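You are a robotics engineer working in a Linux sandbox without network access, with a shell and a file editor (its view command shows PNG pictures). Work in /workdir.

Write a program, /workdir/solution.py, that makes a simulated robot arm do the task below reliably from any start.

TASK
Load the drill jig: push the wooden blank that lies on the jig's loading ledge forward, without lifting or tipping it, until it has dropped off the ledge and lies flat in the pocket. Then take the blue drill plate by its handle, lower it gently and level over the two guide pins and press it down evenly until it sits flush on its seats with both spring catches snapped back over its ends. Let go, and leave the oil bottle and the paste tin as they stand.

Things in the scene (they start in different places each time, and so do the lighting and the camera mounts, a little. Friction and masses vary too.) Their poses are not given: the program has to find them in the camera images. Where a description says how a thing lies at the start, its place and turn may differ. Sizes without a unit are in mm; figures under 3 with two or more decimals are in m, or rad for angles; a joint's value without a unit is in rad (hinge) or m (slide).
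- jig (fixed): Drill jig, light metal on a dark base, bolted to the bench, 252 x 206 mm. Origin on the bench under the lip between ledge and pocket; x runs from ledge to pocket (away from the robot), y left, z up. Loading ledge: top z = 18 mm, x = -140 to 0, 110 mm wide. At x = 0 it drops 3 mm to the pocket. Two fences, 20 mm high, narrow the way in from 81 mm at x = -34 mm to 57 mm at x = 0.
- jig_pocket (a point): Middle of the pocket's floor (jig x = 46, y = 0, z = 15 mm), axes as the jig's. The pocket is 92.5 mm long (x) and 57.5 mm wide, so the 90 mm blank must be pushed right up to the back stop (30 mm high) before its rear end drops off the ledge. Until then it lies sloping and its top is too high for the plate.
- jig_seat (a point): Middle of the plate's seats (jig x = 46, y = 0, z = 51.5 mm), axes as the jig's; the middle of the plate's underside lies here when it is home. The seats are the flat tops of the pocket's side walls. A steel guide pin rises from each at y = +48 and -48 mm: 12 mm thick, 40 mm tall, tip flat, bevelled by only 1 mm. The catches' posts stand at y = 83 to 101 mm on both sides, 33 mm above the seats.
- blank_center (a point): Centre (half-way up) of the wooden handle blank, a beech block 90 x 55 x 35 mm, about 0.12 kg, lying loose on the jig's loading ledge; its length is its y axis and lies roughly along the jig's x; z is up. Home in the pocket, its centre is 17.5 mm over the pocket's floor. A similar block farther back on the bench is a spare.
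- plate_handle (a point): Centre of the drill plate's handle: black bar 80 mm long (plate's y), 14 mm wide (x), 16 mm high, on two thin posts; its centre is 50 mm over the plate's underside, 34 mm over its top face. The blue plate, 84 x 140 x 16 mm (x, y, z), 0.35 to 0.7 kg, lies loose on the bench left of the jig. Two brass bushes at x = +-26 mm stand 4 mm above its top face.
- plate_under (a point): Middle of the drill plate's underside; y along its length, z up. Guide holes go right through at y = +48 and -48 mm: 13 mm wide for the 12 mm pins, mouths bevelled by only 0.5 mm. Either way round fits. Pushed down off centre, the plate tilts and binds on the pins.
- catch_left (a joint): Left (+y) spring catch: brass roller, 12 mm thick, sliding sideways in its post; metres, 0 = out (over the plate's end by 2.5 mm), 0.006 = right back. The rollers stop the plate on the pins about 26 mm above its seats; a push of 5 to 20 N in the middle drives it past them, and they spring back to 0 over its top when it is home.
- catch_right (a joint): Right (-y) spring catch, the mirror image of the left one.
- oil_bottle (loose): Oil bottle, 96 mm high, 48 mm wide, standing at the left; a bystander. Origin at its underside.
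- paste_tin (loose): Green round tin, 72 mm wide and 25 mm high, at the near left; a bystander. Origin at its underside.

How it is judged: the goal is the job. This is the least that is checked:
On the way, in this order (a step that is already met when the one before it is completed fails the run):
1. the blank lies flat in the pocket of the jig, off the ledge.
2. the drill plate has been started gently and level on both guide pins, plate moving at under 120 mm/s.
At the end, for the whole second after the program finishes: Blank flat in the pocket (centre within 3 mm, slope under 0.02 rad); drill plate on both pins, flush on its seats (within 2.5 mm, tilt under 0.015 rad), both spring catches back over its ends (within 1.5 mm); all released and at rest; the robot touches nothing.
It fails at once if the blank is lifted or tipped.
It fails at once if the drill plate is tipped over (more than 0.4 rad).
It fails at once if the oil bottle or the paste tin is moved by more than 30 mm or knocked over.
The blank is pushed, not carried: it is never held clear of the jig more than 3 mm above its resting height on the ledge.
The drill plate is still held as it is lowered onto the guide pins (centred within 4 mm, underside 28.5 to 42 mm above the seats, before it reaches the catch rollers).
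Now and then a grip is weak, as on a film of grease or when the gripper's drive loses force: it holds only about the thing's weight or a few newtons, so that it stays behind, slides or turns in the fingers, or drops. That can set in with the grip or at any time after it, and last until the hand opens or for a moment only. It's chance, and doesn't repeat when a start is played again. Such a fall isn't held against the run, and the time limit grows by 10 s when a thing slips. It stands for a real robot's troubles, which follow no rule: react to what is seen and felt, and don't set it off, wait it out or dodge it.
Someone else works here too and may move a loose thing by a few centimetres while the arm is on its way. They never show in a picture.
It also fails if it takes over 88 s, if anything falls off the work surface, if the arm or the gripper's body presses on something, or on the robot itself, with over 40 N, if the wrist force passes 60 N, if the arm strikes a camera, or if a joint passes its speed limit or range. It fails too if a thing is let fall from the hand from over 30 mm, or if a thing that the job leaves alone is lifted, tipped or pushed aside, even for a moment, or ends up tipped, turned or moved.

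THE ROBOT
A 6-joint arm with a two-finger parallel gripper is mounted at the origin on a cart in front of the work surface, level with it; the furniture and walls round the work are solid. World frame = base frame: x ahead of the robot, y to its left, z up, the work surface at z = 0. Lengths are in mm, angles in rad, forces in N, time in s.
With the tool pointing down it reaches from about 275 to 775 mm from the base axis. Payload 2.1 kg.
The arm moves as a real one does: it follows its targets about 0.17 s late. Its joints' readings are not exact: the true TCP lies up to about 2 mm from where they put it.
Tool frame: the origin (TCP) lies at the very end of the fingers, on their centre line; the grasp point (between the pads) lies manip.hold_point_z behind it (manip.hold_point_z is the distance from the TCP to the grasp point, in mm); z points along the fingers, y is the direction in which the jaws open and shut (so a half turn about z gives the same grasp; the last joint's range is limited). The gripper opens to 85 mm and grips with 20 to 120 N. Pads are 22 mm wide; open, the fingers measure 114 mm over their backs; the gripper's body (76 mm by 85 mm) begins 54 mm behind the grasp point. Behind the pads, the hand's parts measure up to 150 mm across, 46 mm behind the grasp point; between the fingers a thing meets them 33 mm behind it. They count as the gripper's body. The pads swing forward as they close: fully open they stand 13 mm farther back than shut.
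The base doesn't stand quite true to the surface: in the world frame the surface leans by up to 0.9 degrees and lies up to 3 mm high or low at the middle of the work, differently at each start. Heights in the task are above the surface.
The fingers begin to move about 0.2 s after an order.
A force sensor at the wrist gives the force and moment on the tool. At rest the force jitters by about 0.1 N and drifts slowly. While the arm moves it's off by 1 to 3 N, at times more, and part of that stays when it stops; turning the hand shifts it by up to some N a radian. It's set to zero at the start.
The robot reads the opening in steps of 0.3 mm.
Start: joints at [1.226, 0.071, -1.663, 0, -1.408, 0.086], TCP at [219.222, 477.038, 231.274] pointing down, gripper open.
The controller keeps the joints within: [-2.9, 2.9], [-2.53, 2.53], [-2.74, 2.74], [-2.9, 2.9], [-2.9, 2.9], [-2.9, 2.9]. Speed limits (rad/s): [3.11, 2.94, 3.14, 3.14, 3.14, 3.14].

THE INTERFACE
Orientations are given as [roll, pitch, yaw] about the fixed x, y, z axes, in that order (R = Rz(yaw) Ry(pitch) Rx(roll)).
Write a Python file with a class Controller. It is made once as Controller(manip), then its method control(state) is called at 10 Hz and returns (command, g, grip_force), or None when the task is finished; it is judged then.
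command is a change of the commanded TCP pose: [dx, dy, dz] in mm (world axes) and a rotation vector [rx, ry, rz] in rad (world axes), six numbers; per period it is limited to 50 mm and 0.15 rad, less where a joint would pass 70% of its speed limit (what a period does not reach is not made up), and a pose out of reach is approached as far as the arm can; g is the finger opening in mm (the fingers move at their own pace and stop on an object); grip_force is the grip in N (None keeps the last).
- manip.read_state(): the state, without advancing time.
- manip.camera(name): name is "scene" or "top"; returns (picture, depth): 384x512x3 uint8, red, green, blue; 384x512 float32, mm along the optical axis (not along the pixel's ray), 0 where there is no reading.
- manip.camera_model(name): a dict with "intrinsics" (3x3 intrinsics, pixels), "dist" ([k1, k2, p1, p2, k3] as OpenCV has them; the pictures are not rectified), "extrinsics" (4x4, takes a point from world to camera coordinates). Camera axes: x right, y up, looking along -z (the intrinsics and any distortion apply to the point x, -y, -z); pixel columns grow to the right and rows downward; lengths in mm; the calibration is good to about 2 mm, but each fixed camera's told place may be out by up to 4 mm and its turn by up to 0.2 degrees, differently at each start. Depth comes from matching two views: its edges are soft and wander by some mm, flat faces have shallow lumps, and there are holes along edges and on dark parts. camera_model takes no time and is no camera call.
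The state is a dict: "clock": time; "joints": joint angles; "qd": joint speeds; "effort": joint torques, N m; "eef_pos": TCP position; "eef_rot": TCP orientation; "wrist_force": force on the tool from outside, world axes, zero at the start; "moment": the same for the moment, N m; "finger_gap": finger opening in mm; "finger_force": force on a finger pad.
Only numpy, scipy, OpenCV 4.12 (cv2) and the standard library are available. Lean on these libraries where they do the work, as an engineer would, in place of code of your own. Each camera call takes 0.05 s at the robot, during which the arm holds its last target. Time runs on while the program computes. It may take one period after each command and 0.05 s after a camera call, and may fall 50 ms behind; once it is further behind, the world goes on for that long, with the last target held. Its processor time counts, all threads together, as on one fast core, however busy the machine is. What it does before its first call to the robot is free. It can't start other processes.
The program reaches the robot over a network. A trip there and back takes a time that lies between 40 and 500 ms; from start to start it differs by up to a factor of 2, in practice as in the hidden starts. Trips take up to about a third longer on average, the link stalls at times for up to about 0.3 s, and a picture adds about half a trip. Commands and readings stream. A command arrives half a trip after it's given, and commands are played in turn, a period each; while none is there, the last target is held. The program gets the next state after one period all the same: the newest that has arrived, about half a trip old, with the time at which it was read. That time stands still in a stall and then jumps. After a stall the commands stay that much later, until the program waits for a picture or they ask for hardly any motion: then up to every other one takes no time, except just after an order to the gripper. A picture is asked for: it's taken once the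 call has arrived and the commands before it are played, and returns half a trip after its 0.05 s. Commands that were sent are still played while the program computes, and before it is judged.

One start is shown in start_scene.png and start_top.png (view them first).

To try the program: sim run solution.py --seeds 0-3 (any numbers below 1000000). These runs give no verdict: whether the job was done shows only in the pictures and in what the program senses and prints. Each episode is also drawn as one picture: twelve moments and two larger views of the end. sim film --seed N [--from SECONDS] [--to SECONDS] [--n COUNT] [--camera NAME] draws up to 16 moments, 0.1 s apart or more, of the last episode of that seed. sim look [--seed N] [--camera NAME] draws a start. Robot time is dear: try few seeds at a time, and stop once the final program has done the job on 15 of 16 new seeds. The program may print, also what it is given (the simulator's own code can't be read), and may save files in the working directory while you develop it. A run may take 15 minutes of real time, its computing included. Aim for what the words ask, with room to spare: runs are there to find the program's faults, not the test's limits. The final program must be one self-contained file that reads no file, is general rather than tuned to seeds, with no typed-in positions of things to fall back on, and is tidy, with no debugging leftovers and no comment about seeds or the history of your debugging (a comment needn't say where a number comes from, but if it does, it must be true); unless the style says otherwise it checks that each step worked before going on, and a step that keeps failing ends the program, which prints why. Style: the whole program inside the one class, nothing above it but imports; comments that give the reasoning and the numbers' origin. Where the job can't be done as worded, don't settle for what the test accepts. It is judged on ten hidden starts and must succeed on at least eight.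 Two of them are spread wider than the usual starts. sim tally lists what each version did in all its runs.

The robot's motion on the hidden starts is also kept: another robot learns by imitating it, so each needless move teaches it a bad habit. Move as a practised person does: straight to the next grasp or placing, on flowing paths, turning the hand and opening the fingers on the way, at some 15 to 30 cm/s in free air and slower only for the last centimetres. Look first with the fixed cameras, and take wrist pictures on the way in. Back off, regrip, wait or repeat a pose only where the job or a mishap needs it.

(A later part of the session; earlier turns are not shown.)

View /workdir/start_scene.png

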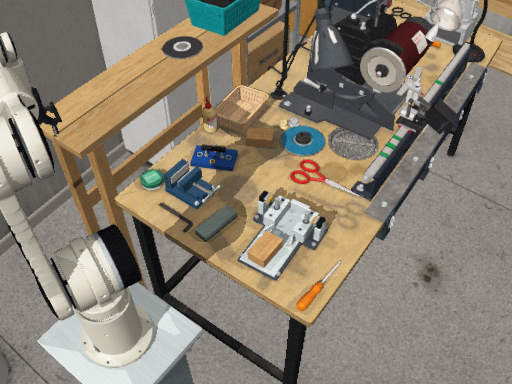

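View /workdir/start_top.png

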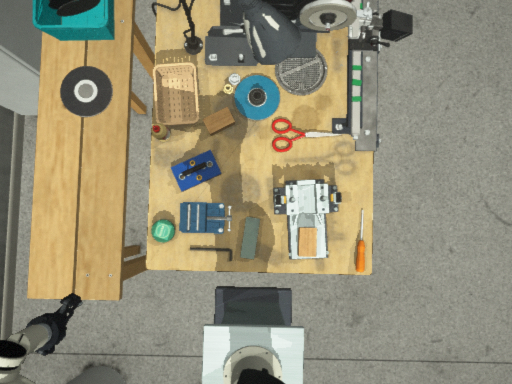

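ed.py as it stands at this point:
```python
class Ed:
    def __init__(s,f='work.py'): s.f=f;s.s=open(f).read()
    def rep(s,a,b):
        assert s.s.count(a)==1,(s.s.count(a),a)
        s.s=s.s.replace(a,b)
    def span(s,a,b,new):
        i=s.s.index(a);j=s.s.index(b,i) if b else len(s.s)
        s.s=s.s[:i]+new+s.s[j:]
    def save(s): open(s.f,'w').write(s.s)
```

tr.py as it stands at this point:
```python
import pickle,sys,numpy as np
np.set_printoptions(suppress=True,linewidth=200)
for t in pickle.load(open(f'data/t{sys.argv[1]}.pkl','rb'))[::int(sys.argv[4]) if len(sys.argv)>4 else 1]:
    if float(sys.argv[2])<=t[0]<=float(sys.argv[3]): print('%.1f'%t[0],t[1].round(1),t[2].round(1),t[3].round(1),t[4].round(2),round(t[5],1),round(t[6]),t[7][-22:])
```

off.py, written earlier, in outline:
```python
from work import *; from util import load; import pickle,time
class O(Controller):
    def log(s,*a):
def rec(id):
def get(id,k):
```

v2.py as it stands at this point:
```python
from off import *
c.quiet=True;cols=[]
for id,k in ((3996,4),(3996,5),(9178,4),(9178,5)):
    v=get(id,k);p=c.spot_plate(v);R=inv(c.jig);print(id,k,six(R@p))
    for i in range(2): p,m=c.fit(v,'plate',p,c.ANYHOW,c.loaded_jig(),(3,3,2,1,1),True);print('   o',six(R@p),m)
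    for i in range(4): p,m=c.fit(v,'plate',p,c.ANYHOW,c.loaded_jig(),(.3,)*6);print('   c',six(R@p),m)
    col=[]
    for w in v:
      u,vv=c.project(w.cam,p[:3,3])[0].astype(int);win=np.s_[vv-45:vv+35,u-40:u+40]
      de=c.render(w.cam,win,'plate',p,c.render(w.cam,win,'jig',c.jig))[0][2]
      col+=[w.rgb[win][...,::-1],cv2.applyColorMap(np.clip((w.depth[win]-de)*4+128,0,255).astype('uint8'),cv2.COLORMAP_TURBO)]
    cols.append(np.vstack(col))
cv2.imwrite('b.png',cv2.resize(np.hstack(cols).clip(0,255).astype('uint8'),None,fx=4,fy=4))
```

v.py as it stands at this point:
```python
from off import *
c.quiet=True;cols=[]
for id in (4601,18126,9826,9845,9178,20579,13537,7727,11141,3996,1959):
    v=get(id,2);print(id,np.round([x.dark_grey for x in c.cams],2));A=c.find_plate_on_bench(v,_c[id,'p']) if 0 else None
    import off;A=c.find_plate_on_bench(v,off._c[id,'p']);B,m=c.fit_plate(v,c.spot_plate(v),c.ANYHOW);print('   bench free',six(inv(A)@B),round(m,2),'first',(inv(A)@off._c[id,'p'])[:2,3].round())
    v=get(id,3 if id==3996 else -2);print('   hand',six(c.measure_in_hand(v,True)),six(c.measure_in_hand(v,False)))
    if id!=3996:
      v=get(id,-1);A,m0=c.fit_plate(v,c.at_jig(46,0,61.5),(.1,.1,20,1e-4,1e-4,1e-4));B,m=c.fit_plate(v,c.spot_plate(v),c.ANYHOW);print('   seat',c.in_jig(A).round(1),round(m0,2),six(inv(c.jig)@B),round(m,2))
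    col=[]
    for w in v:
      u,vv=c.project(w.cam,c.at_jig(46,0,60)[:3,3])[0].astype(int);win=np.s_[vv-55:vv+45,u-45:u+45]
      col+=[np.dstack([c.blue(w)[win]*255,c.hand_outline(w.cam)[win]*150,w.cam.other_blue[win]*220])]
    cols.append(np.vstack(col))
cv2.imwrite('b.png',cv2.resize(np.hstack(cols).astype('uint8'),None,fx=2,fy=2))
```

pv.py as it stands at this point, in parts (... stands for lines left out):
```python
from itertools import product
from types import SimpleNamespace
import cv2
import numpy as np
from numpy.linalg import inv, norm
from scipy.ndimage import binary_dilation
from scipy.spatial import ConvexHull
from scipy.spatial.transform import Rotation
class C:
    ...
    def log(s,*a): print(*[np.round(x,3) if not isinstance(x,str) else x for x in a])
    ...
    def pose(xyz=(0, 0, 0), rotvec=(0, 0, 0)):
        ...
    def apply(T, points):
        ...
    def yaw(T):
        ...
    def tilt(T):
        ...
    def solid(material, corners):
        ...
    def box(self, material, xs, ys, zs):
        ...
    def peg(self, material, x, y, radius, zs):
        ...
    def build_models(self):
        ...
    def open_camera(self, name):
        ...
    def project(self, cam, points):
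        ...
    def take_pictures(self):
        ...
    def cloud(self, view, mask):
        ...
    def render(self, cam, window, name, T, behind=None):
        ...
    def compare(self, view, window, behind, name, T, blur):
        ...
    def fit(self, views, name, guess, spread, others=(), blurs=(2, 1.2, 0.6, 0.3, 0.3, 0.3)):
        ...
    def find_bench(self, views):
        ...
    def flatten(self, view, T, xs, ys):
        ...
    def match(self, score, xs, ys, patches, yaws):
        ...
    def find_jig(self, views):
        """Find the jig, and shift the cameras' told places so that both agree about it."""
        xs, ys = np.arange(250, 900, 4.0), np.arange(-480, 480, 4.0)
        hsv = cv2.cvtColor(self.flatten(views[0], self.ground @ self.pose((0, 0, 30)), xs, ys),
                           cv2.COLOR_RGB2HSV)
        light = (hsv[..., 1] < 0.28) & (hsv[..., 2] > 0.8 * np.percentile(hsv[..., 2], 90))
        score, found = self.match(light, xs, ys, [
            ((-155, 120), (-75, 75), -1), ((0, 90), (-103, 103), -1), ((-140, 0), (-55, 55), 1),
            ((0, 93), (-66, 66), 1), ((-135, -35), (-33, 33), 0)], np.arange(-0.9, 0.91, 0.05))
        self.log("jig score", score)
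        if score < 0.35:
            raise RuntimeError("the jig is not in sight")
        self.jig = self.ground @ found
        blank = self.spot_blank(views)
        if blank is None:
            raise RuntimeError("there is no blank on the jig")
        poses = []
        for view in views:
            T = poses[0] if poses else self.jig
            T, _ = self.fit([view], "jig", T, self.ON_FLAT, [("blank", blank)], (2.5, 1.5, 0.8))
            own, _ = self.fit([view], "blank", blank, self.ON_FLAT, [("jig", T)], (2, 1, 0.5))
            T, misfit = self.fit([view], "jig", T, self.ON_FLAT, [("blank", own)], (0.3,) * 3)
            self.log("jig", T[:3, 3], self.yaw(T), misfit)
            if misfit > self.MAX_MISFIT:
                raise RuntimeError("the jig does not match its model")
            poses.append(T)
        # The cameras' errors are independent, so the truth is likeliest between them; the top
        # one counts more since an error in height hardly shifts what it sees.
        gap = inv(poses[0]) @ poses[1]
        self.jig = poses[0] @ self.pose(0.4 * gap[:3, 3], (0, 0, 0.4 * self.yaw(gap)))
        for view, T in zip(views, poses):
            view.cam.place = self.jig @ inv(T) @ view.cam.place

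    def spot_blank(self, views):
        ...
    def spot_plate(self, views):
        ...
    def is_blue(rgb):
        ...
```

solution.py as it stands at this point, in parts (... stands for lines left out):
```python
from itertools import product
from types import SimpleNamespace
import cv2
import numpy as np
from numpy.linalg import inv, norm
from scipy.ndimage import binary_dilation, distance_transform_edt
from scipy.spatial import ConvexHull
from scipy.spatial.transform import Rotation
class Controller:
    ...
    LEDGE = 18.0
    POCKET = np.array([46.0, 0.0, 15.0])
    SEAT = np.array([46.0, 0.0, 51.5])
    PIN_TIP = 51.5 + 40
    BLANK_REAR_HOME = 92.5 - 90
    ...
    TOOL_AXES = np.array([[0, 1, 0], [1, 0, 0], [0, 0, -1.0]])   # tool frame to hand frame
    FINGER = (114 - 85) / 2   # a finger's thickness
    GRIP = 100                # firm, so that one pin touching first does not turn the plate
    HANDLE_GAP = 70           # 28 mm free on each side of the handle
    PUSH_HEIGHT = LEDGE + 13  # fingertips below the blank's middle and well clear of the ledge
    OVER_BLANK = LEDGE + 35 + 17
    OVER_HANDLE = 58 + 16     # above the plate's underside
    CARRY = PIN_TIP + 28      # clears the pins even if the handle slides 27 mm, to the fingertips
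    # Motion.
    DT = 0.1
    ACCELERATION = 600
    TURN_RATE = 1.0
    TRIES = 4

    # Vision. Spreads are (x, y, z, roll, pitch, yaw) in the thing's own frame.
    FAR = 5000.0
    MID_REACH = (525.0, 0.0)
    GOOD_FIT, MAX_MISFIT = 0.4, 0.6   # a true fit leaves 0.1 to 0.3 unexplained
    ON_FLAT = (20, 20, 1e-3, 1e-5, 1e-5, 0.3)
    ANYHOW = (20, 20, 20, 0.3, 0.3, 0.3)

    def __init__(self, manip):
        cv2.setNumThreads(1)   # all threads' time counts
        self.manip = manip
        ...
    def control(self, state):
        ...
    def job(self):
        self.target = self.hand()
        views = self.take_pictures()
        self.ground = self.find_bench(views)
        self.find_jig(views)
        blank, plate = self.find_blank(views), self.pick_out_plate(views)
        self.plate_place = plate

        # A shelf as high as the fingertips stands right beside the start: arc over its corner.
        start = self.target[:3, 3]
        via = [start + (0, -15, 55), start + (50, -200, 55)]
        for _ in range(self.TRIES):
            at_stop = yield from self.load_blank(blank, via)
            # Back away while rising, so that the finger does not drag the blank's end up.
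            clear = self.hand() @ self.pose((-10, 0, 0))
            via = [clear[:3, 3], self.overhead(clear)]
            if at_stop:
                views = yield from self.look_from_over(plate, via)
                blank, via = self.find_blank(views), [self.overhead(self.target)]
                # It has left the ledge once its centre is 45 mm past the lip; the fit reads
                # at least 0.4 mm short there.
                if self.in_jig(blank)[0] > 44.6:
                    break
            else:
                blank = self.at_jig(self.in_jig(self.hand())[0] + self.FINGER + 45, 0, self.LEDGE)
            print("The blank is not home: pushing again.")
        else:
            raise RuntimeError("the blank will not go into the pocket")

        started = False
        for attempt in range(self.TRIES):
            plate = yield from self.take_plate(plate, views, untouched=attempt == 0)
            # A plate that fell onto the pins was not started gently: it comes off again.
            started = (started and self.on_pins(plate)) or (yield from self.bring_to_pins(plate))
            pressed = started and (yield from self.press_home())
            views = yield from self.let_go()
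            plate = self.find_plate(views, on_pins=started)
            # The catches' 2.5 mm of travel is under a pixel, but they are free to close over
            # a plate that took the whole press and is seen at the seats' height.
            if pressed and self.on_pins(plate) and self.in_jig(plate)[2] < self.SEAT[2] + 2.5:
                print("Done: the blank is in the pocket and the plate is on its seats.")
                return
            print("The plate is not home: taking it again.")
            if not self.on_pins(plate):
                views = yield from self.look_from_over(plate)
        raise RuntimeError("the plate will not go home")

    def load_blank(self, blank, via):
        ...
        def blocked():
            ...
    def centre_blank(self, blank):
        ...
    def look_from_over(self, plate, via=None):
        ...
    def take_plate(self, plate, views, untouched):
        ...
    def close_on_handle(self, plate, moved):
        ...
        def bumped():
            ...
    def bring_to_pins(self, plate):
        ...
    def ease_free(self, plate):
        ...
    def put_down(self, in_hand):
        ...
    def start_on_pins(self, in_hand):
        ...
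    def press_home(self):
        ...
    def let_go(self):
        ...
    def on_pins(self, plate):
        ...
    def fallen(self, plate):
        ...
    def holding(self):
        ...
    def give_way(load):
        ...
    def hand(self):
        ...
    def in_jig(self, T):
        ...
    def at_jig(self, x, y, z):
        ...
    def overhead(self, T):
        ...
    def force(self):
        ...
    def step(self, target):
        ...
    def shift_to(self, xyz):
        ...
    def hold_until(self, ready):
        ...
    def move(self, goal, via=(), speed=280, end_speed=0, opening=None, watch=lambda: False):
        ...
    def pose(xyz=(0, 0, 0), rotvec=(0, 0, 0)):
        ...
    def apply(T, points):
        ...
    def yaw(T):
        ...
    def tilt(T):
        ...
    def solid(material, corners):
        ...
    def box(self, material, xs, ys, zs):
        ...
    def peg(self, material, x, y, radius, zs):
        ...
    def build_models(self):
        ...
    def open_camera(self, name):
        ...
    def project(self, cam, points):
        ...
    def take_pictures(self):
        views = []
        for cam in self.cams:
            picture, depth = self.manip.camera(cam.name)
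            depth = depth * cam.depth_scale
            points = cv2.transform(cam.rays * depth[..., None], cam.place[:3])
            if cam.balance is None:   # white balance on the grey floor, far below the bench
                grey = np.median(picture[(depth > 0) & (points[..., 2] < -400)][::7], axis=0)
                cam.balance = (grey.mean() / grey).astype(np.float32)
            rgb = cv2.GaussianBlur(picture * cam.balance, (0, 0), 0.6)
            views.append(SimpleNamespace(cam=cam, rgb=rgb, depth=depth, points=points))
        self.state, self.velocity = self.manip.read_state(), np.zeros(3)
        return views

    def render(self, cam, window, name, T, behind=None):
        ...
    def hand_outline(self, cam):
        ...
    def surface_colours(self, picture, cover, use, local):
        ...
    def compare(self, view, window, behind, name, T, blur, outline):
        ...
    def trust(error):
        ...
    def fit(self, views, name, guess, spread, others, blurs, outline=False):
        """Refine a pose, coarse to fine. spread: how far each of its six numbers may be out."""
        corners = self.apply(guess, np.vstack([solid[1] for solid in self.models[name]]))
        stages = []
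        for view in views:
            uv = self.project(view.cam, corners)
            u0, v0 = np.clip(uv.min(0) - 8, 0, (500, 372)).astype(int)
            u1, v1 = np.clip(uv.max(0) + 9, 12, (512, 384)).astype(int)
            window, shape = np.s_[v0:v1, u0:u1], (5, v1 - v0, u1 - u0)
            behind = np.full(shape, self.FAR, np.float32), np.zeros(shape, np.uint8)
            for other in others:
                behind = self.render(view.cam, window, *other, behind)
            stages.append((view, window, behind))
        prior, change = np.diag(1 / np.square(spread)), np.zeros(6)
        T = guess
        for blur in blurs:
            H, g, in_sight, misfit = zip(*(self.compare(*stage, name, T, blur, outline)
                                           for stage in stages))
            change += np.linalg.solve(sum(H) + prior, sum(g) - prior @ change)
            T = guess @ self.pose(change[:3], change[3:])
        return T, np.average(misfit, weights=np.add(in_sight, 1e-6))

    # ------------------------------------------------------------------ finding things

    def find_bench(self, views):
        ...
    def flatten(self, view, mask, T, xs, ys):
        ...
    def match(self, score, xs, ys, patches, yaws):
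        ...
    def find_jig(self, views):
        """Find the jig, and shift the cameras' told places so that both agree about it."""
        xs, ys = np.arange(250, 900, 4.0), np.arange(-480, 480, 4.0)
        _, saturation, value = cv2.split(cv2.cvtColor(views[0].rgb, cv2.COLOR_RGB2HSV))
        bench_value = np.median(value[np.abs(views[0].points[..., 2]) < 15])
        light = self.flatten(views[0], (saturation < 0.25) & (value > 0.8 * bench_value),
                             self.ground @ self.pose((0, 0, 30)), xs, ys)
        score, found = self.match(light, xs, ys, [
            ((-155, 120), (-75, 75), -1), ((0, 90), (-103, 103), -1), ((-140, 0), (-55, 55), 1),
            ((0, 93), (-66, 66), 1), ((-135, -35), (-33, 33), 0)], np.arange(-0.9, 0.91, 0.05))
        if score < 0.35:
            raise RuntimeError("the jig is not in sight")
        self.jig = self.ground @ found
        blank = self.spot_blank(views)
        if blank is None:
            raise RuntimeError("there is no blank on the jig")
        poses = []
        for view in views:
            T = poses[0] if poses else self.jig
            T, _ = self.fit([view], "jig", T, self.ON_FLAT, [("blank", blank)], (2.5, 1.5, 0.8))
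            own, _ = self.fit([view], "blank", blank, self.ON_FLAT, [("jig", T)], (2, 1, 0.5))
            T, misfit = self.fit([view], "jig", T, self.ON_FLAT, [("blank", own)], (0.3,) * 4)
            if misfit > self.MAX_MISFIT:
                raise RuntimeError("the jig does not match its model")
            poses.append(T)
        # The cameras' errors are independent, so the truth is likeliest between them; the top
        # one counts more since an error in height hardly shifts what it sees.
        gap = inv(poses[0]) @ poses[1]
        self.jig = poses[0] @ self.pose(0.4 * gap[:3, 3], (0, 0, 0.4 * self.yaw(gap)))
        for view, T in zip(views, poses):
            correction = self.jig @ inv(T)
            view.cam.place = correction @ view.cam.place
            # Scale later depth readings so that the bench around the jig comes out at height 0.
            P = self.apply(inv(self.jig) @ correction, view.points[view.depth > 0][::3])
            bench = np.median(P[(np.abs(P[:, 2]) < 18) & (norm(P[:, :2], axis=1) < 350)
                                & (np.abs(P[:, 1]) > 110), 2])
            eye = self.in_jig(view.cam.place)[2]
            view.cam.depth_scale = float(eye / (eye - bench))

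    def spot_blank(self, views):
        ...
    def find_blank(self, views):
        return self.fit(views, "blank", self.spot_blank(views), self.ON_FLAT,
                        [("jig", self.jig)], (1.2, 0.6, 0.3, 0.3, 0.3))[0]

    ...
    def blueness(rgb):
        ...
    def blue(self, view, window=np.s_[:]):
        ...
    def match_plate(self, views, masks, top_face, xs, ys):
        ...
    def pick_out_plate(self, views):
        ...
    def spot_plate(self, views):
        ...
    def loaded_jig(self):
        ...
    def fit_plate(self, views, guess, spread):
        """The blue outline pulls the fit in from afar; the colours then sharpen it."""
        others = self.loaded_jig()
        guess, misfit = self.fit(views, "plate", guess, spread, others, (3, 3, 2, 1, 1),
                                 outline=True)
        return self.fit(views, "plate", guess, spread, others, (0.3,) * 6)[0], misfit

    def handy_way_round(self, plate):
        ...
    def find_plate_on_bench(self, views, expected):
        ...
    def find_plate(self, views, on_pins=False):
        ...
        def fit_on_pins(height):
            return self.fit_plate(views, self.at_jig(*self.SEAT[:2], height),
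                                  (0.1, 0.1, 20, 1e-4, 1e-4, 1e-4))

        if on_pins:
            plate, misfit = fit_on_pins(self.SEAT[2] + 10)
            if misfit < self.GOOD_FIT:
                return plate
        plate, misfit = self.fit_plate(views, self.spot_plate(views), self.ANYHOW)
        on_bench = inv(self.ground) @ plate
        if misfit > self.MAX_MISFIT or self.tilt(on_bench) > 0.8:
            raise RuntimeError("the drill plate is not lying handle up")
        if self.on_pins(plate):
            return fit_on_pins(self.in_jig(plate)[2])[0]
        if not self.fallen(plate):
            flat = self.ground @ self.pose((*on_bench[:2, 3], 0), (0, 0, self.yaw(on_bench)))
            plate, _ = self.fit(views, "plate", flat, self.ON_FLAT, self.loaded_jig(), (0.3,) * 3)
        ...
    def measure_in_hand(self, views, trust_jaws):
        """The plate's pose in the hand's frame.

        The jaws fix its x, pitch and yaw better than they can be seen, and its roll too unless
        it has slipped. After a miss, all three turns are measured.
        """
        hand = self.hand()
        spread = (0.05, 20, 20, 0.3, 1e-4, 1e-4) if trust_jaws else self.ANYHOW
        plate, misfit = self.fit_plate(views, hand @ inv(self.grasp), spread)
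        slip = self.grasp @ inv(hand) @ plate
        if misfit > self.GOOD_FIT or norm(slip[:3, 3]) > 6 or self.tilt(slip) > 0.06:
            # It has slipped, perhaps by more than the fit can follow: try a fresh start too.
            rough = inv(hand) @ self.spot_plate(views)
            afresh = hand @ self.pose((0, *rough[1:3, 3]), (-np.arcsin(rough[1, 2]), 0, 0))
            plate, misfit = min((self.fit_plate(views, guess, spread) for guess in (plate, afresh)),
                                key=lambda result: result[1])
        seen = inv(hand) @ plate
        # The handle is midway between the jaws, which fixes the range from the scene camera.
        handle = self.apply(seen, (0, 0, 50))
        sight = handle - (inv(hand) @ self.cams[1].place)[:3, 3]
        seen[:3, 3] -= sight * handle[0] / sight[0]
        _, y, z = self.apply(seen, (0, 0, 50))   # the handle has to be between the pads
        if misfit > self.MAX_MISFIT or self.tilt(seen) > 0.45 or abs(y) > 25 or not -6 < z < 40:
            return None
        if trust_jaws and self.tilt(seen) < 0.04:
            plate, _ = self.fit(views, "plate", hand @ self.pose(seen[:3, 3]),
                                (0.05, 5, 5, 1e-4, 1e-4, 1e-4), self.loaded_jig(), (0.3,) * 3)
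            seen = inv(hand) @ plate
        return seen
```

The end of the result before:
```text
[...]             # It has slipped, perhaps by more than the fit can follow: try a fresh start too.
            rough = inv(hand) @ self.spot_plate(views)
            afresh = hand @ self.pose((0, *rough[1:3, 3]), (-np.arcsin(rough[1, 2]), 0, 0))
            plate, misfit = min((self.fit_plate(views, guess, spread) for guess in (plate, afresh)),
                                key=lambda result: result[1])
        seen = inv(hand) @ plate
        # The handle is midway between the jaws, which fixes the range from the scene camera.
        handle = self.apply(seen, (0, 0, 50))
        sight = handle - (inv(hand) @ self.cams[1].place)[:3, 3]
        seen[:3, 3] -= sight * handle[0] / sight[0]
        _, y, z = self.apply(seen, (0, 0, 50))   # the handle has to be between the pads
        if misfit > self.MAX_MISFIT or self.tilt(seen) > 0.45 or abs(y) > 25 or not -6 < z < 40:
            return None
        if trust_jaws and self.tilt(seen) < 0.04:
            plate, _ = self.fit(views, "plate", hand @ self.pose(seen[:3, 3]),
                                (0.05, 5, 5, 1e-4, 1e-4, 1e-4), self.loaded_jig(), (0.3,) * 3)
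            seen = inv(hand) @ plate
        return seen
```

```bash
cd /workdir; python3 - <<'E'
from ed import *
e=Ed()
e.rep('''        if blank is None:
            raise RuntimeError("there is no blank on the jig")
''','')
e.rep("""45 mm past the lip; the fit reads
                # at least 0.4 mm short there.""","""45 mm past the lip, give or take
                # the fit's error.""")
e.rep("""        self.state, self.velocity = self.manip.read_state(), np.zeros(3)
""","""        # The arm has played out its commands while the pictures were awaited.
        self.state, self.velocity = self.manip.read_state(), np.zeros(3)
""")
e.rep("    FAR = 5000.0\n    MID_REACH = (525.0, 0.0)\n","    FAR = 5000.0                      # the depth of a ray that hits no model\n    MID_REACH = (525.0, 0.0)          # the arm reaches from 275 to 775 mm\n")
e.save()
E
grep -v 'self\.log(' work.py > solution.py; sim run solution.py --seeds 100-107
```

```text
seed 100: ran (22.31 s, 1.15 s of it while the program computed)
  peaks (forces smoothed over 0.04 s; joint_speed as a share of its limit): {'wrist_N': 27.83, 'joint_speed': 0.26}
  printed:
    Done: the blank is in the pocket and the plate is on its seats.
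seed 101: ran (23.67 s, 1.11 s of it while the program computed)
  peaks (forces smoothed over 0.04 s; joint_speed as a share of its limit): {'wrist_N': 30.51, 'joint_speed': 0.29}
  printed:
    Done: the blank is in the pocket and the plate is on its seats.
seed 102: ran (24.26 s, 0.97 s of it while the program computed)
  peaks (forces smoothed over 0.04 s; joint_speed as a share of its limit): {'wrist_N': 31.39, 'joint_speed': 0.29}; upsets: ['plate was moved 26 mm at 10.1 s']
  printed:
    Done: the blank is in the pocket and the plate is on its seats.
seed 103: stopped at 88.00 s: out of time (88.0 s, 2.08 s of it while the program computed)
  peaks (forces smoothed over 0.04 s; joint_speed as a share of its limit): {'wrist_N': 36.49, 'joint_speed': 0.32}; upsets: ['plate was moved 18 mm at 10.4 s']
  printed:
    The holes missed the pins.
    The holes missed the pins.
    Putting the plate down for a fresh grip.
    The plate is not home: taking it again.
    The holes missed the pins.
    The holes missed the pins.
    Putting the plate down for a fresh grip.
seed 104: ran (24.37 s, 0.95 s of it while the program computed)
  peaks (forces smoothed over 0.04 s; joint_speed as a share of its limit): {'wrist_N': 33.4, 'joint_speed': 0.29}
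  printed:
    Done: the blank is in the pocket and the plate is on its seats.
seed 105: ran (24.9 s, 1.22 s of it while the program computed)
  peaks (forces smoothed over 0.04 s; joint_speed as a share of its limit): {'wrist_N': 33.71, 'joint_speed': 0.39}; upsets: ['plate was moved 29 mm at 9.9 s']
  printed:
    Done: the blank is in the pocket and the plate is on its seats.
seed 106: ran (23.78 s, 1.0 s of it while the program computed)
  peaks (forces smoothed over 0.04 s; joint_speed as a share of its limit): {'wrist_N': 36.31, 'joint_speed': 0.32}
  printed:
    Done: the blank is in the pocket and the plate is on its seats.
seed 107: ran (24.07 s, 1.2 s of it while the program computed)
  peaks (forces smoothed over 0.04 s; joint_speed as a share of its limit): {'wrist_N': 42.4, 'joint_speed': 0.31}
  printed:
    Done: the blank is in the pocket and the plate is on its seats.
seed 100 drawn, picture: /workdir/pics/film_35_100.png
seed 101 drawn, picture: /workdir/pics/film_35_101.png
seed 102 drawn, picture: /workdir/pics/film_35_102.png
seed 103 drawn, picture: /workdir/pics/film_35_103.png
seed 104 drawn, picture: /workdir/pics/film_35_104.png
seed 105 drawn, picture: /workdir/pics/film_35_105.png
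seed 106 drawn, picture: /workdir/pics/film_35_106.png
seed 107 drawn, picture: /workdir/pics/film_35_107.png
8 run
```

```bash
cd /workdir; cat work.py devtail.txt | sed "s/        r=super().control(st)/        r=super().control(st) if st['clock']<27 else None/" > dev.py; sim run dev.py --seeds 103 | tee o.txt; ID=$(grep ' id ' o.txt | awk '{print $2}'); python3 tr.py $ID 7.5 9.5 | cut -c1-88;python3 tr.py $ID 12.5 27 2 | cut -c1-92
cat > v2.py <<E
from off import *
cols=[]
for k,p in ((1,(0,0,30)),(2,(0,0,30)),(3,(46,0,90))):
    v=get($ID,k);col=[]
    for w in v:
      u,vv=c.project(w.cam,c.at_jig(*p)[:3,3])[0].astype(int);win=np.s_[vv-50:vv+45,u-50:u+50]
      col+=[w.rgb[win][...,::-1]]
    cols.append(np.vstack(col))
cv2.imwrite('b.png',cv2.resize(np.hstack(cols).clip(0,255).astype('uint8'),None,fx=6,fy=6,interpolation=cv2.INTER_CUBIC))
print(six(inv(c.hand())@c.fit_plate(v,c.hand()@inv(c.grasp),c.ANYHOW)[0]),six(c.ground))
E
python3 v2.py
```

View /workdir/b.png

```text
seed 103: ran (28.47 s, 0.78 s of it while the program computed)
  peaks (forces smoothed over 0.04 s; joint_speed as a share of its limit): {'wrist_N': 15.56, 'joint_speed': 0.32}; upsets: ['plate was moved 18 mm at 10.3 s']
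  printed:
    id 5344
    0.3 jig [ 508.1 -180.6    0.1] 0.109 0.118
    0.3 jig [ 503.2 -188.2    0. ] 0.124 0.33
    4.4 blank [-83.8  -4.9  18. ] [-84.7  -4.5  18. ] 0.039
    8.8 stop 0.523 [-8.5 -1.3  3.5]
    11.6 blank after [46.1 -1.4 15. ]
    11.6 bench plate 0.342
    11.6 plate [155.8 389.   -0. ] [ -3.3 -14.    0. ] 0.016 0.0
    15.8 in hand [ -0.   -4.9 -33.6] -0.006 0.222
seed 103 drawn, picture: /workdir/pics/film_36_103.png
1 run
7.6 [-17.5   0.   31. ] [-20.5   0.1  30.9] [-0.5 -0.3 -0.3] [0.   0.05 0.01] -0.0 0 loa
7.7 [-16.6   0.   31. ] [-19.6   0.1  31.2] [-0.5 -0.2 -0.4] [-0.    0.06  0.01] -0.0 0 
7.8 [-15.9   0.   31. ] [-18.9  -0.   31.4] [ 0.2 -0.4 -0.4] [-0.    0.07  0.  ] -0.0 0 
7.9 [-14.9   0.   31. ] [-17.9  -0.   31.4] [-0.5  0.2 -0.3] [-0.    0.08  0.  ] -0.0 0 
8.0 [-14.1   0.   31. ] [-17.1  -0.   31.3] [-0.1  0.1 -0.2] [-0.01  0.08 -0.  ] -0.0 0 
8.1 [-13.2   0.   31. ] [-16.2  -0.   31.3] [-0.5 -0.4 -0. ] [-0.02  0.08 -0.01] -0.0 0 
8.2 [-12.5   0.   31. ] [-15.5  -0.   31.2] [-0.7 -0.4  0.1] [-0.01  0.07 -0.01] -0.0 0 
8.3 [-11.6   0.   31. ] [-14.6   0.   31.2] [-0.6 -0.4  0. ] [-0.02  0.08 -0.01] -0.0 0 
8.4 [-10.7   0.   31. ] [-13.7   0.   31.2] [-0.9 -0.3  0.2] [-0.02  0.08  0.  ] -0.0 0 
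8.5 [-9.9  0.  31. ] [-12.9   0.   31.2] [-0.6 -0.4  0.2] [-0.02  0.08 -0.01] -0.0 0 loa
8.6 [-9.1  0.  31. ] [-12.1   0.   31.2] [-0.4 -0.2  0.1] [-0.01  0.07 -0.  ] -0.0 0 loa
8.7 [-8.6  0.  31. ] [-11.7   0.   31.1] [-3.8 -0.6  0.6] [-0.2   0.62 -0.02] -0.0 2 loa
8.8 [-15.6  -0.   31.1] [-12.   -0.1  31.1] [-8.4 -1.1  4. ] [-0.4   1.38 -0.05] -0.0 4 
8.9 [-20.3  -0.1  42. ] [-11.9  -0.2  31.1] [-12.2  -1.3   6.6] [-0.48  2.   -0.04] -0.0
9.0 [-21.8  -0.1  60.5] [-11.9  -0.2  31. ] [-12.6  -1.5   8.8] [-0.52  2.11 -0.04] -0.0
9.1 [-21.9   0.   84.9] [-12.7  -0.1  31.2] [1.1 0.4 0.3] [-0.   -0.04 -0.  ] -0.0 0 loo
9.2 [-18.8   7.2 111.4] [-17.9   0.5  37.3] [-0.3  1.1 -2.4] [ 0.    0.03 -0.01] 0.0 0 l
9.3 [ -9.3  28.8 125.2] [-20.4   0.3  50.7] [-0.1  0.1 -0.9] [-0.01  0.03  0.01] 0.0 0 l
9.4 [  2.   54.3 126.5] [-21.6   0.4  71.1] [-1.2  0.1 -2.4] [-0.02  0.04  0.02] 0.0 0 l
9.5 [ 13.2  79.9 126.5] [-19.8   3.7  95.2] [-0.3 -1.9 -1.2] [-0.07  0.03 -0.  ] 0.0 0 l
12.7 [155.8 389.   31.3] [155.6 389.   31.9] [-0.3  0.3 -0.6] [0.   0.02 0.02] 69.3 0 e_on_h
12.9 [155.8 389.   31.3] [156.  389.1  31.8] [-0.4  0.3 -0.4] [0.   0.02 0.02] 41.9 0 e_on_h
13.1 [155.8 389.   37.3] [156.1 389.2  32. ] [-3.1 -0.8 14.1] [-0.26  0.73 -0.07] 12.1 100 b
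13.3 [155.8 389.   67.3] [156.1 389.2  32. ] [0.5 0.2 0.7] [ 0.02  0.04 -0.04] 12.1 98 bring
13.5 [155.5 387.8 119.2] [153.9 388.4  40.8] [-1.4  0.4 -6.3] [0.03 0.05 0.01] 12.1 98 bring
13.7 [144.6 349.1 150.7] [155.7 388.8  77.6] [ 1.3 -1.4 -5.7] [0.03 0.   0.  ] 12.1 98 bring
13.9 [129.3 295.2 150.8] [154.2 381.3 127.1] [-0.4  1.5 -6.3] [0.2  0.09 0.  ] 12.1 98 bring
14.1 [114.1 241.3 150.8] [143.6 339.4 151.1] [-0.1  1.9 -5.6] [0.08 0.01 0.02] 12.1 98 bring
14.3 [ 98.9 187.4 150.8] [127.8 285.6 152.9] [-0.4  0.5 -5.2] [0.03 0.03 0.02] 12.1 98 bring
14.5 [ 83.7 133.5 150.8] [112.8 232.5 153.1] [-0.8 -1.9 -5.8] [-0.22  0.06 -0.01] 12.1 98 br
14.7 [ 68.5  79.6 150.8] [100.8 190.4 152.8] [ 2.9  0.8 -5.1] [0.09 0.03 0.02] 12.1 98 bring
14.9 [ 54.7  30.7 150.8] [ 85.3 135.1 153. ] [ 0.8 -0.  -7. ] [0.04 0.03 0.01] 12.1 98 bring
15.1 [ 47.2   4.2 150.8] [ 70.1  81.2 153. ] [ 0.4  0.9 -6.1] [0.02 0.01 0.02] 12.1 98 bring
15.3 [ 46.    0.  150.8] [ 56.7  35.1 153.1] [ 0.1  0.2 -4.5] [-0.05  0.04  0.  ] 12.1 98 br
16.1 [ 46.    2.2 141.1] [ 46.1   0.2 151. ] [ 0.3  0.1 -4.9] [ 0.03  0.01 -0.  ] 12.1 98 in
16.3 [ 46.    4.4 131.3] [ 46.6   0.1 149.3] [ 0.4 -0.2 -4.7] [-0.   -0.01  0.01] 12.1 98 in
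16.6 [ 46.    5.  128.6] [ 45.9   2.5 139. ] [-0.3 -0.1 -4.8] [ 0.02  0.04 -0.  ] 12.1 98 _t
16.8 [ 46.    5.  127.8] [ 45.8   4.7 130.8] [ 0.5  0.5 -5.4] [0.04 0.03 0.01] 12.1 98 _to_p
16.9 [ 46.    5.  126.4] [ 46.1   4.9 128.9] [-0.4  0.2 -5.1] [0.02 0.03 0.  ] 12.1 98 _to_p
17.1 [ 46.    5.  125.3] [ 46.1   4.9 127.8] [-0.5  0.1 -5.2] [0.01 0.03 0.  ] 12.1 98 _to_p
17.3 [ 46.   5. 124.] [ 46.    5.  126.5] [-0.  -0.  -5.2] [0.02 0.02 0.  ] 12.1 98 _to_pins
17.6 [ 46.    5.  122.7] [ 46.    5.  125.2] [-0.1  0.5 -5.1] [0.04 0.03 0.01] 12.1 98 _to_p
17.8 [ 46.    5.  121.4] [ 46.    5.  123.9] [ 0.1  0.1 -4. ] [-0.01  0.01  0.01] 12.1 98 _t
17.9 [ 45.9   5.  122.3] [ 46.5   4.8 123.8] [-2.2  1.8  9.6] [0.17 0.54 0.  ] 12.1 100 _to_
18.1 [ 45.8   5.  122.3] [ 46.7   4.7 123.8] [-2.3  1.9 12.1] [ 0.16  0.63 -0.02] 12.1 100 _
18.1 [ 45.7   5.  122.3] [ 46.7   4.7 123.8] [-2.4  1.8 12. ] [ 0.17  0.62 -0.03] 12.1 100 _
18.6 [ 45.8   5.7 122.3] [ 46.7   4.7 123.8] [-2.2  1.8 12.1] [ 0.16  0.63 -0.02] 12.1 100 _
18.7 [ 47.    6.3 122.3] [ 46.7   4.7 123.8] [-1.7  1.4 13.9] [ 0.13  0.44 -0.01] 12.1 100 _
18.9 [ 47.7   5.6 122.3] [ 46.8   5.  123.8] [-1.6 -2.1 11.7] [-0.43  0.34 -0.01] 12.1 100 _
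19.1 [ 48.    4.6 122.3] [ 47.5   5.4 123.8] [-2.5  0.7 12.4] [-0.01  0.71 -0.02] 12.1 100 _
19.3 [ 47.7   3.6 122.3] [ 48.3   5.2 123.8] [-2.6  2.  13. ] [ 0.14  0.7  -0.03] 12.1 100 _
19.5 [ 47.1   2.9 122.3] [ 48.8   4.7 123.8] [-1.5  2.9 12.6] [ 0.47  0.43 -0.01] 12.1 100 _
19.7 [ 46.1   2.5 122.3] [ 48.7   4.  123.8] [ 0.9  2.9 11.1] [ 0.52 -0.06  0.02] 12.1 100 _
19.9 [ 45.1   2.5 122.3] [ 48.4   3.2 123.8] [ 1.2  3.2 10.7] [ 0.49 -0.08  0.02] 12.1 100 _
20.1 [ 44.2   2.9 122.3] [ 47.9   2.7 123.8] [ 2.5  1.7 10.5] [ 0.34 -0.45  0.03] 12.1 100 _
20.4 [ 43.5   3.6 122.3] [ 46.9   2.6 123.8] [2.9 0.  9.9] [ 0.03 -0.54  0.03] 12.1 100 _to_
20.5 [ 43.    4.5 122.3] [ 46.    2.8 123.8] [ 2.5 -0.9 10. ] [-0.09 -0.55  0.02] 12.1 100 _
20.8 [ 43.    5.5 122.3] [ 45.1   3.2 123.8] [ 2.6 -0.9  9.9] [-0.11 -0.55  0.02] 12.1 100 _
20.9 [ 43.2   6.5 122.3] [ 44.6   3.8 123.8] [ 1.4 -2.4 10.4] [-0.39 -0.32  0.01] 12.1 100 _
21.1 [ 43.8   7.4 122.3] [ 44.4   4.7 123.8] [ 0.4 -2.7 11. ] [-0.47 -0.11  0.01] 12.1 100 _
21.4 [ 44.5   8.  122.3] [ 44.6   5.6 123.8] [-0.7 -3.1 11.7] [-0.5   0.15 -0.03] 12.1 100 _
21.5 [ 45.5   8.4 122.3] [ 44.9   6.4 123.8] [-1.1 -2.5 12. ] [-0.52  0.21 -0.02] 12.1 100 _
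21.7 [ 46.5   8.5 122.3] [ 45.4   7.1 123.8] [-1.6 -2.3 10.5] [-0.42  0.35 -0.04] 12.1 100 _
21.9 [ 47.5   8.3 122.3] [ 46.2   7.6 123.8] [-2.9 -1.3 11.6] [-0.25  0.6  -0.04] 12.1 100 _
22.1 [ 48.4   7.8 122.3] [ 47.1   7.7 123.8] [-3.2 -0.1 12.3] [-0.08  0.71 -0.05] 12.1 100 _
22.4 [ 49.1   7.1 122.3] [ 48.1   7.6 123.8] [-3.5  0.9 12.6] [ 0.08  0.75 -0.03] 12.1 100 _
22.5 [ 49.6   6.3 122.3] [ 48.9   7.3 123.8] [-3.2  1.1 12.5] [ 0.11  0.74 -0.03] 12.1 100 _
22.8 [ 49.9   5.3 122.3] [ 49.9   7.  123.8] [-2.8  1.5 12.5] [ 0.16  0.74 -0.03] 12.1 100 _
22.9 [ 50.    4.3 122.3] [ 50.5   6.3 123.8] [-1.9  2.4 12.5] [ 0.39  0.57 -0.02] 12.1 100 _
23.1 [ 49.8   3.3 122.3] [ 50.9   5.5 123.8] [-1.   3.1 11.6] [ 0.49  0.39 -0.01] 12.1 100 _
23.4 [ 49.3   2.4 122.3] [ 51.1   4.5 123.8] [-0.1  3.2 11.3] [0.52 0.2  0.  ] 12.1 100 _to_
23.5 [ 48.7   1.6 122.3] [ 50.9   3.6 123.8] [ 1.4  2.7 10.2] [0.51 0.   0.01] 12.1 100 _to_
23.7 [ 47.9   1.  122.3] [ 50.5   2.7 123.8] [ 1.2  3.  10.2] [ 0.49 -0.09  0.02] 12.1 100 _
23.9 [ 47.    0.6 122.3] [ 50.1   1.9 123.8] [1.  3.1 9.8] [ 0.47 -0.08  0.04] 12.1 100 _to_
24.1 [ 46.    0.5 122.3] [ 49.5   1.2 123.8] [ 2.3  2.1 10.9] [ 0.4  -0.35  0.03] 12.1 100 _
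24.4 [ 45.    0.5 122.3] [ 48.7   0.7 123.8] [ 2.4  1.4 10. ] [ 0.26 -0.43  0.06] 12.1 100 _
24.5 [ 44.    0.8 122.2] [ 47.8   0.5 123.7] [2.5 1.  9.8] [ 0.14 -0.48  0.05] 12.1 100 _to_
24.8 [ 43.1   1.2 122.2] [ 46.7   0.5 123.7] [2.3 0.2 9.8] [ 0.02 -0.53  0.04] 12.1 100 _to_
24.9 [ 42.3   1.9 122.2] [ 45.8   0.7 123.7] [ 2.5 -0.5  9.9] [-0.09 -0.53  0.03] 12.1 100 _
25.1 [ 41.7   2.7 122.2] [ 44.9   1.1 123.7] [ 2.4 -0.5 10.2] [-0.09 -0.57  0.03] 12.1 100 _
25.4 [ 41.3   3.6 122.2] [ 44.    1.4 123.7] [ 2.4 -1.  10.3] [-0.08 -0.58  0.02] 12.1 100 _
25.5 [ 41.    4.5 122.2] [ 43.3   1.9 123.7] [ 1.9 -1.7 10.4] [-0.29 -0.46  0.02] 12.1 100 _
25.8 [ 41.    5.5 122.2] [ 42.7   2.8 123.7] [ 1.5 -1.9 10.5] [-0.38 -0.35  0.  ] 12.1 100 _
25.9 [ 41.1   6.5 122.3] [ 42.4   3.7 123.8] [ 0.7 -1.9 10.6] [-0.43 -0.25 -0.  ] 12.1 100 _
26.1 [ 41.5   7.5 122.3] [ 42.3   4.6 123.8] [ 0.1 -2.2 10.8] [-0.46 -0.15  0.01] 12.1 100 _
26.3 [ 42.    8.3 122.3] [ 42.4   5.5 123.8] [-0.2 -2.3 11.1] [-0.5   0.   -0.01] 12.1 100 _
26.5 [ 42.7   9.1 122.3] [ 42.7   6.4 123.8] [-1.1 -2.6 11.9] [-0.48  0.16 -0.03] 12.1 100 _
26.7 [ 43.5   9.7 122.3] [ 43.1   7.3 123.8] [-1.3 -2.1 12.4] [-0.5   0.2  -0.01] 12.1 100 _
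26.9 [ 44.4  10.1 122.3] [ 43.5   8.1 123.8] [-1.2 -2.2 10.8] [-0.45  0.23 -0.02] 12.1 100 _
[  3.7    -3.5   -38.     -0.015   0.002  -0.011] [ 0.     0.    -6.2    0.001 -0.013  0.   ]
```

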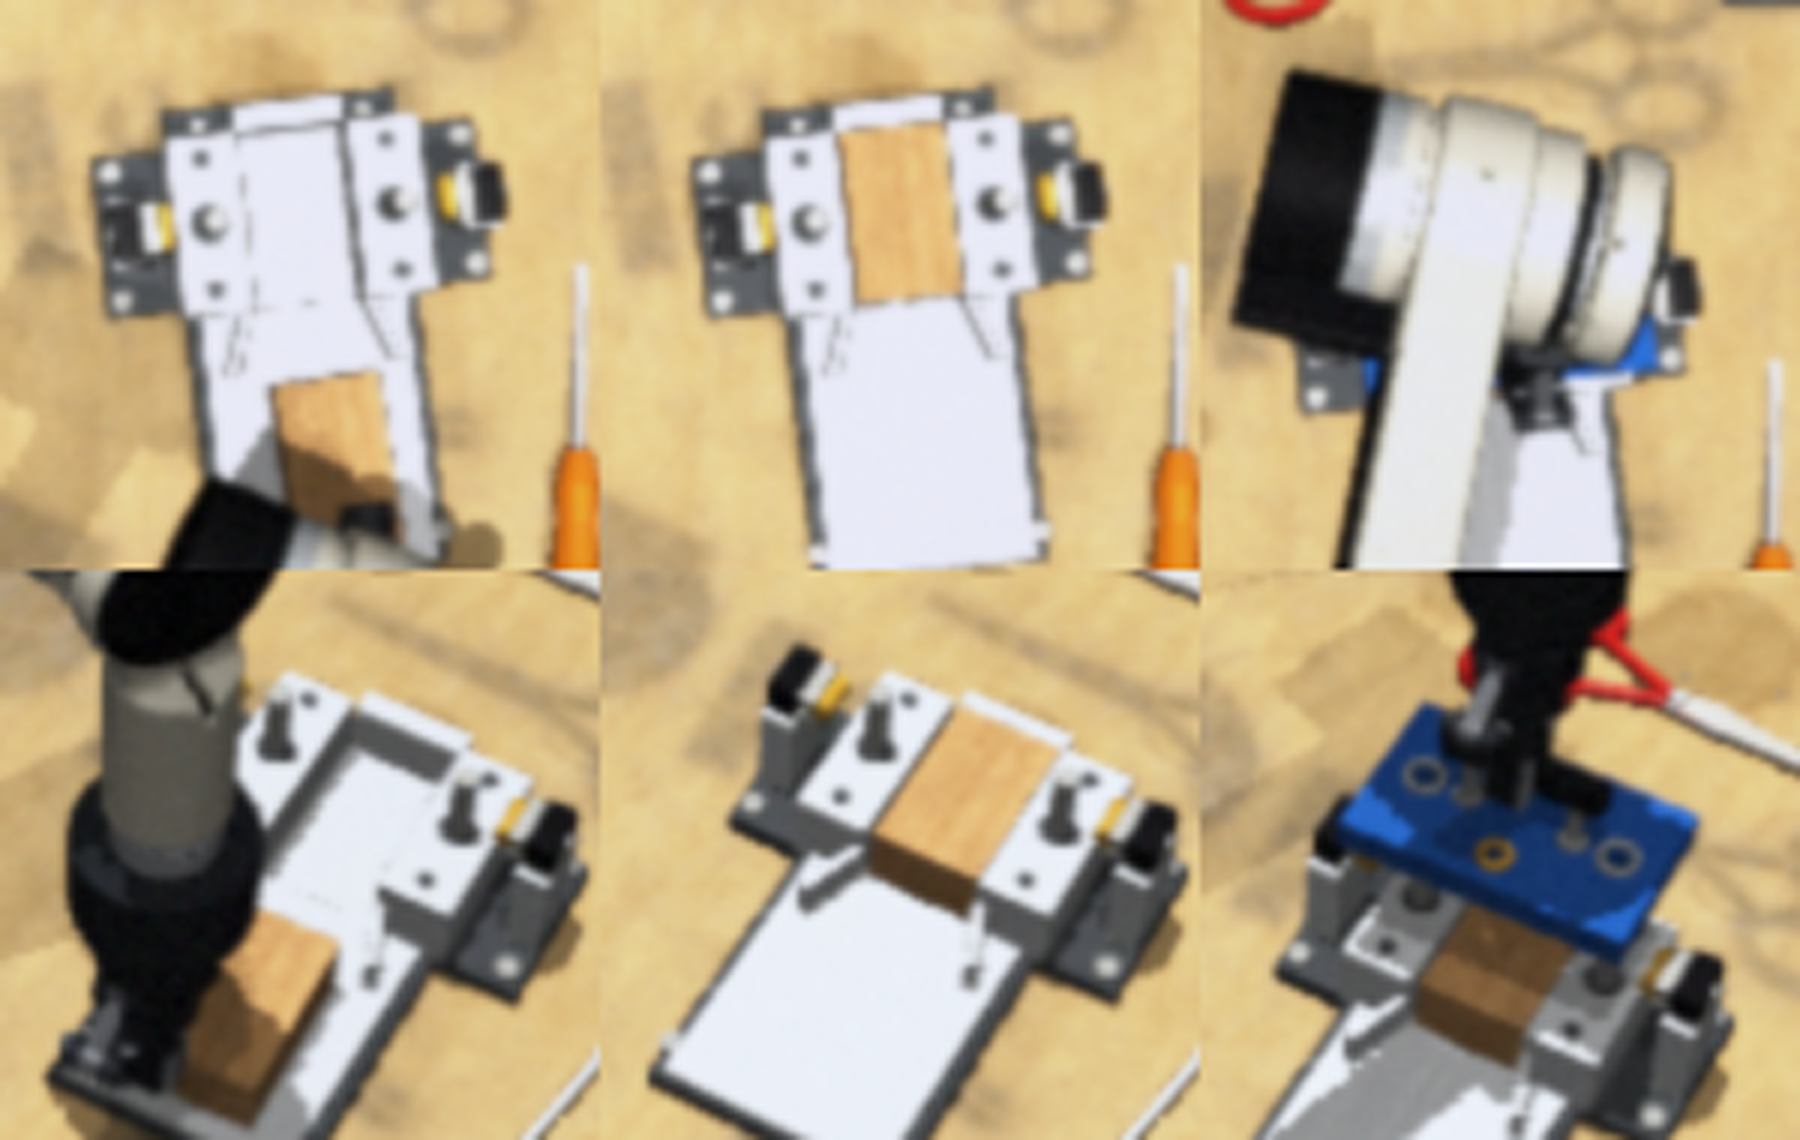

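```bash
cd /workdir; python3 - <<'E'
from ed import *
e=Ed()
e.span("        for blur in blurs:","        return T, np.average",'''        for blur in blurs:
            for _ in range(10):
                H, g, in_sight, misfit = zip(*(self.compare(*stage, name, T, blur, outline)
                                               for stage in stages))
                step = np.linalg.solve(sum(H) + prior, sum(g) - prior @ change)
                change += step
                T = guess @ self.pose(change[:3], change[3:])
                if norm(step[:3]) + 50 * norm(step[3:]) < 0.5 * blur:   # settled at this scale
                    break
''')
e.rep("uv.min(0) - 8","uv.min(0) - 10");e.rep("uv.max(0) + 9","uv.max(0) + 11")
e.span("        blank = self.spot_blank(views)\n        poses",'            self.log("jig", T','''        on_ledge = inv(self.jig) @ self.spot_blank(views)
        poses, T = [], self.jig
        for view in views:
            # The blank hides part of the jig, so it is drawn too, and carried along.
            for blurs in ((4, 2), (1,), (0.3,)):
                T, misfit = self.fit([view], "jig", T, self.ON_FLAT, [("blank", T @ on_ledge)],
                                     blurs)
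                if blurs == (1,):
                    on_ledge = inv(T) @ self.fit([view], "blank", T @ on_ledge, self.ON_FLAT,
                                                 [("jig", T)], (2, 0.6))[0]
''')
e.span("            # The blank hides part",'            self.log("jig", T','''            # The blank hides part of the jig, so it is drawn too, and fitted on the way.
            T, _ = self.fit([view], "jig", T, self.ON_FLAT, [("blank", T @ on_ledge)], (4, 2, 1))
            blank, _ = self.fit([view], "blank", T @ on_ledge, self.ON_FLAT, [("jig", T)], (2, 0.6))
            T, misfit = self.fit([view], "jig", T, self.ON_FLAT, [("blank", blank)], (1, 0.3))
            on_ledge = inv(T) @ blank
''')
e.rep("            if misfit > self.MAX_MISFIT:\n                raise RuntimeError(\"the jig","            if misfit > self.GOOD_FIT:\n                raise RuntimeError(\"the jig")
e.rep("(1.2, 0.6, 0.3, 0.3, 0.3)","(1.2, 0.3)")
e.rep("others, (3, 3, 2, 1, 1),\n                                 outline=True)","others, (3, 2, 1), outline=True)")
e.rep("(0.3,) * 6","(0.3,)");e.s=e.s.replace("(0.3,) * 3","(0.3,)")
e.rep('"""Refine a pose, coarse to fine. spread: how far each of its six numbers may be out."""','''"""Refine a pose among the other things, from much blur to little; also gives its misfit.

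        spread says how far each of the pose's six numbers may be from the guess.
        """''')
e.save()
E
cat > v2.py <<'E'
from off import *
c.quiet=True;rng=np.random.default_rng(0)
for id in (5344,4601,18126,9826,9845,9178,20579,13537,7727,11141,3996,1959):
  R=[];t=time.process_time()
  for a in (None,0,1.26,2.5,3.8,5):
    vs,c.state,_,_=rec(id)[0][0];v=[]
    for cam,(rgb,depth,place,ob) in zip(c.cams,vs):
        cam.place=place.copy()
        if cam.name=='scene' and a is not None: cam.place=c.pose((20*np.cos(a),20*np.sin(a),0))@vs[0][2]@rel
        v.append(SimpleNamespace(cam=cam,rgb=rgb,depth=depth,points=cv2.transform(cam.rays*depth[...,None],cam.place[:3])))
    if a is None: c.ground=c.find_bench(v)
    c.find_jig(v)
    if a is None: rel=inv(c.cams[0].place)@c.cams[1].place;sh=(c.cams[1].place-vs[1][2])[:2,3]/.6
    R.append(c.project(c.cams[1],c.at_jig(46,0,90)[:3,3])[0]*3)
  print(id,sh.round(1),np.abs(np.array(R)-R[0]).max(1).round(2),round((time.process_time()-t)/6,2))
E
export OPENBLAS_NUM_THREADS=1; python3 v2.py; python3 v.py
```

```text
5344 [ 5.7 14.2] [0.   0.07 0.07 0.11 0.07 0.03] 0.47
4601 [-4.8  2.8] [0.   0.03 0.04 0.07 0.02 0.02] 0.49
18126 [ 4.1 -1.6] [0.   0.04 0.03 0.01 0.04 0.03] 0.59
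9826 [ 1.2 -2.9] [0.   0.04 0.03 0.01 0.   0.01] 0.4
9845 [-4.6  2. ] [0.   0.02 0.02 0.01 0.01 0.  ] 0.41
9178 [0.8 1.4] [0.   0.03 0.05 0.24 0.14 0.01] 0.43
20579 [-1.3 -5.6] [0.   0.02 0.01 0.05 0.04 0.02] 0.43
13537 [ 7.6 -3.1] [0.   0.03 0.02 0.06 0.02 0.01] 0.47
7727 [-5.3 -0.6] [0.   0.01 0.01 0.   0.01 0.01] 0.57
11141 [ 6.  -3.3] [0.   0.02 0.06 0.07 0.04 0.02] 0.54
3996 [-0.8 -5.8] [0.   0.03 0.06 0.04 0.04 0.03] 0.45
1959 [1.4 2.3] [0.   0.01 0.02 0.02 0.02 0.02] 0.74
4601 [0.06 0.05]
   bench free [ 0.2    0.2   -0.7   -0.008  0.001 -0.003] 0.16 first [1. 0.]
   hand [  0.1  -0.8 -31.8  -0.   -0.    0. ] [  0.6    -0.8   -32.3    -0.011  -0.012   0.008]
   seat [46.2 -0.  52.2] 0.21 [46.9    0.3   51.     0.011  0.003  0.019] 0.2
18126 [0.06 0.05]
   bench free [ 0.7    0.2   -1.    -0.    -0.004 -0.002] 0.14 first [-18.  10.]
   hand [ -0.    -12.1   -39.2    -0.182   0.      0.   ] [ -0.4   -12.5   -38.7    -0.179   0.008   0.006]
   seat [46.2  0.2 51.8] 0.21 [46.5    0.6   50.9   -0.012  0.008  0.   ] 0.17
9826 [0.05 0.04]
   bench free [ 0.9    0.1   -1.3   -0.007 -0.019 -0.005] 0.18 first [ 10. -23.]
   hand [  0.   -0.4 -31.3  -0.    0.    0. ] [ -0.1    -0.3   -31.8    -0.023   0.002   0.004]
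   seat [46.  -0.  51.8] 0.17 [45.7   -0.1   51.5   -0.004  0.005  0.013] 0.14
9845 [-0.02 -0.08]
   bench free [ 0.3    0.5   -1.3    0.002  0.011 -0.003] 0.18 first [-7. -5.]
   hand [  0.1  -0.9 -31.   -0.   -0.    0. ] [  0.4    -1.3   -31.2    -0.008  -0.007  -0.002]
   seat [46.2 -0.2 52.6] 0.19 [47.     0.3   51.4    0.018  0.01   0.018] 0.16
9178 [-0.07 -0.06]
   bench free [ 0.9    1.    -3.    -0.011  0.024 -0.008] 0.21 first [-3. -2.]
   hand [  0.1  -1.2 -29.6  -0.   -0.    0. ] [  0.5    -1.1   -30.2    -0.022  -0.01    0.008]
   seat [46.   0.3 51.1] 0.22 [46.2    1.7   50.1    0.028  0.013  0.03 ] 0.2
20579 [-0.03 -0.04]
   bench free [ 0.3    0.8   -1.6   -0.003  0.01  -0.001] 0.16 first [ 1. -6.]
   hand [  0.   -1.5 -31.1  -0.    0.    0. ] [  0.1    -1.5   -31.4    -0.011  -0.002   0.009]
   seat [46.2 -0.2 52.6] 0.18 [46.8    0.1   51.7    0.03   0.004  0.025] 0.18
13537 [ 0.   -0.04]
   bench free [ 0.3    0.1   -0.8   -0.001  0.009 -0.001] 0.16 first [-4. -3.]
   hand [  0.1   0.1 -31.7  -0.    0.    0. ] [  0.     -0.2   -31.8    -0.012  -0.      0.002]
   seat [46.2 -0.1 51.4] 0.22 [47.3    0.4   49.6    0.003  0.007  0.008] 0.18
7727 [-0.08 -0.09]
   bench free [ 1.3    0.3   -1.9    0.013  0.004  0.003] 0.16 first [-18.  -9.]
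   hand [  0.    0.6 -33.2  -0.    0.    0. ] [ -0.1     0.7   -33.2    -0.019   0.003  -0.002]
   seat [46.   0.1 50.4] 0.24 [45.7    0.6   50.5    0.007  0.004  0.009] 0.17
11141 [-0.01 -0.03]
   bench free [ 0.3    0.    -0.4    0.001 -0.006  0.   ] 0.23 first [23. -4.]
   hand [  0.1   0.9 -31.2  -0.    0.    0. ] [ -0.1     0.8   -31.1    -0.001   0.003   0.007]
   seat [46.2 -0.3 52.5] 0.2 [46.6   -0.4   51.6    0.015  0.015  0.02 ] 0.18
3996 [0.05 0.03]
   bench free [ 0.3    0.1   -1.    -0.01   0.006 -0.003] 0.18 first [-0. -2.]
   hand [  0.1  -1.6 -32.   -0.   -0.    0. ] [  0.5    -1.6   -32.3    -0.005  -0.01    0.002]
1959 [0.04 0.03]
   bench free [ 0.4    1.2   -2.3   -0.007 -0.003 -0.002] 0.17 first [-7. -6.]
   hand [  0.   -0.4 -31.4  -0.   -0.    0. ] [ -0.1    -0.8   -31.1    -0.026   0.002  -0.004]
   seat [46.2  0.1 51.9] 0.2 [47.7    1.1   49.8    0.016 -0.003  0.009] 0.2
```

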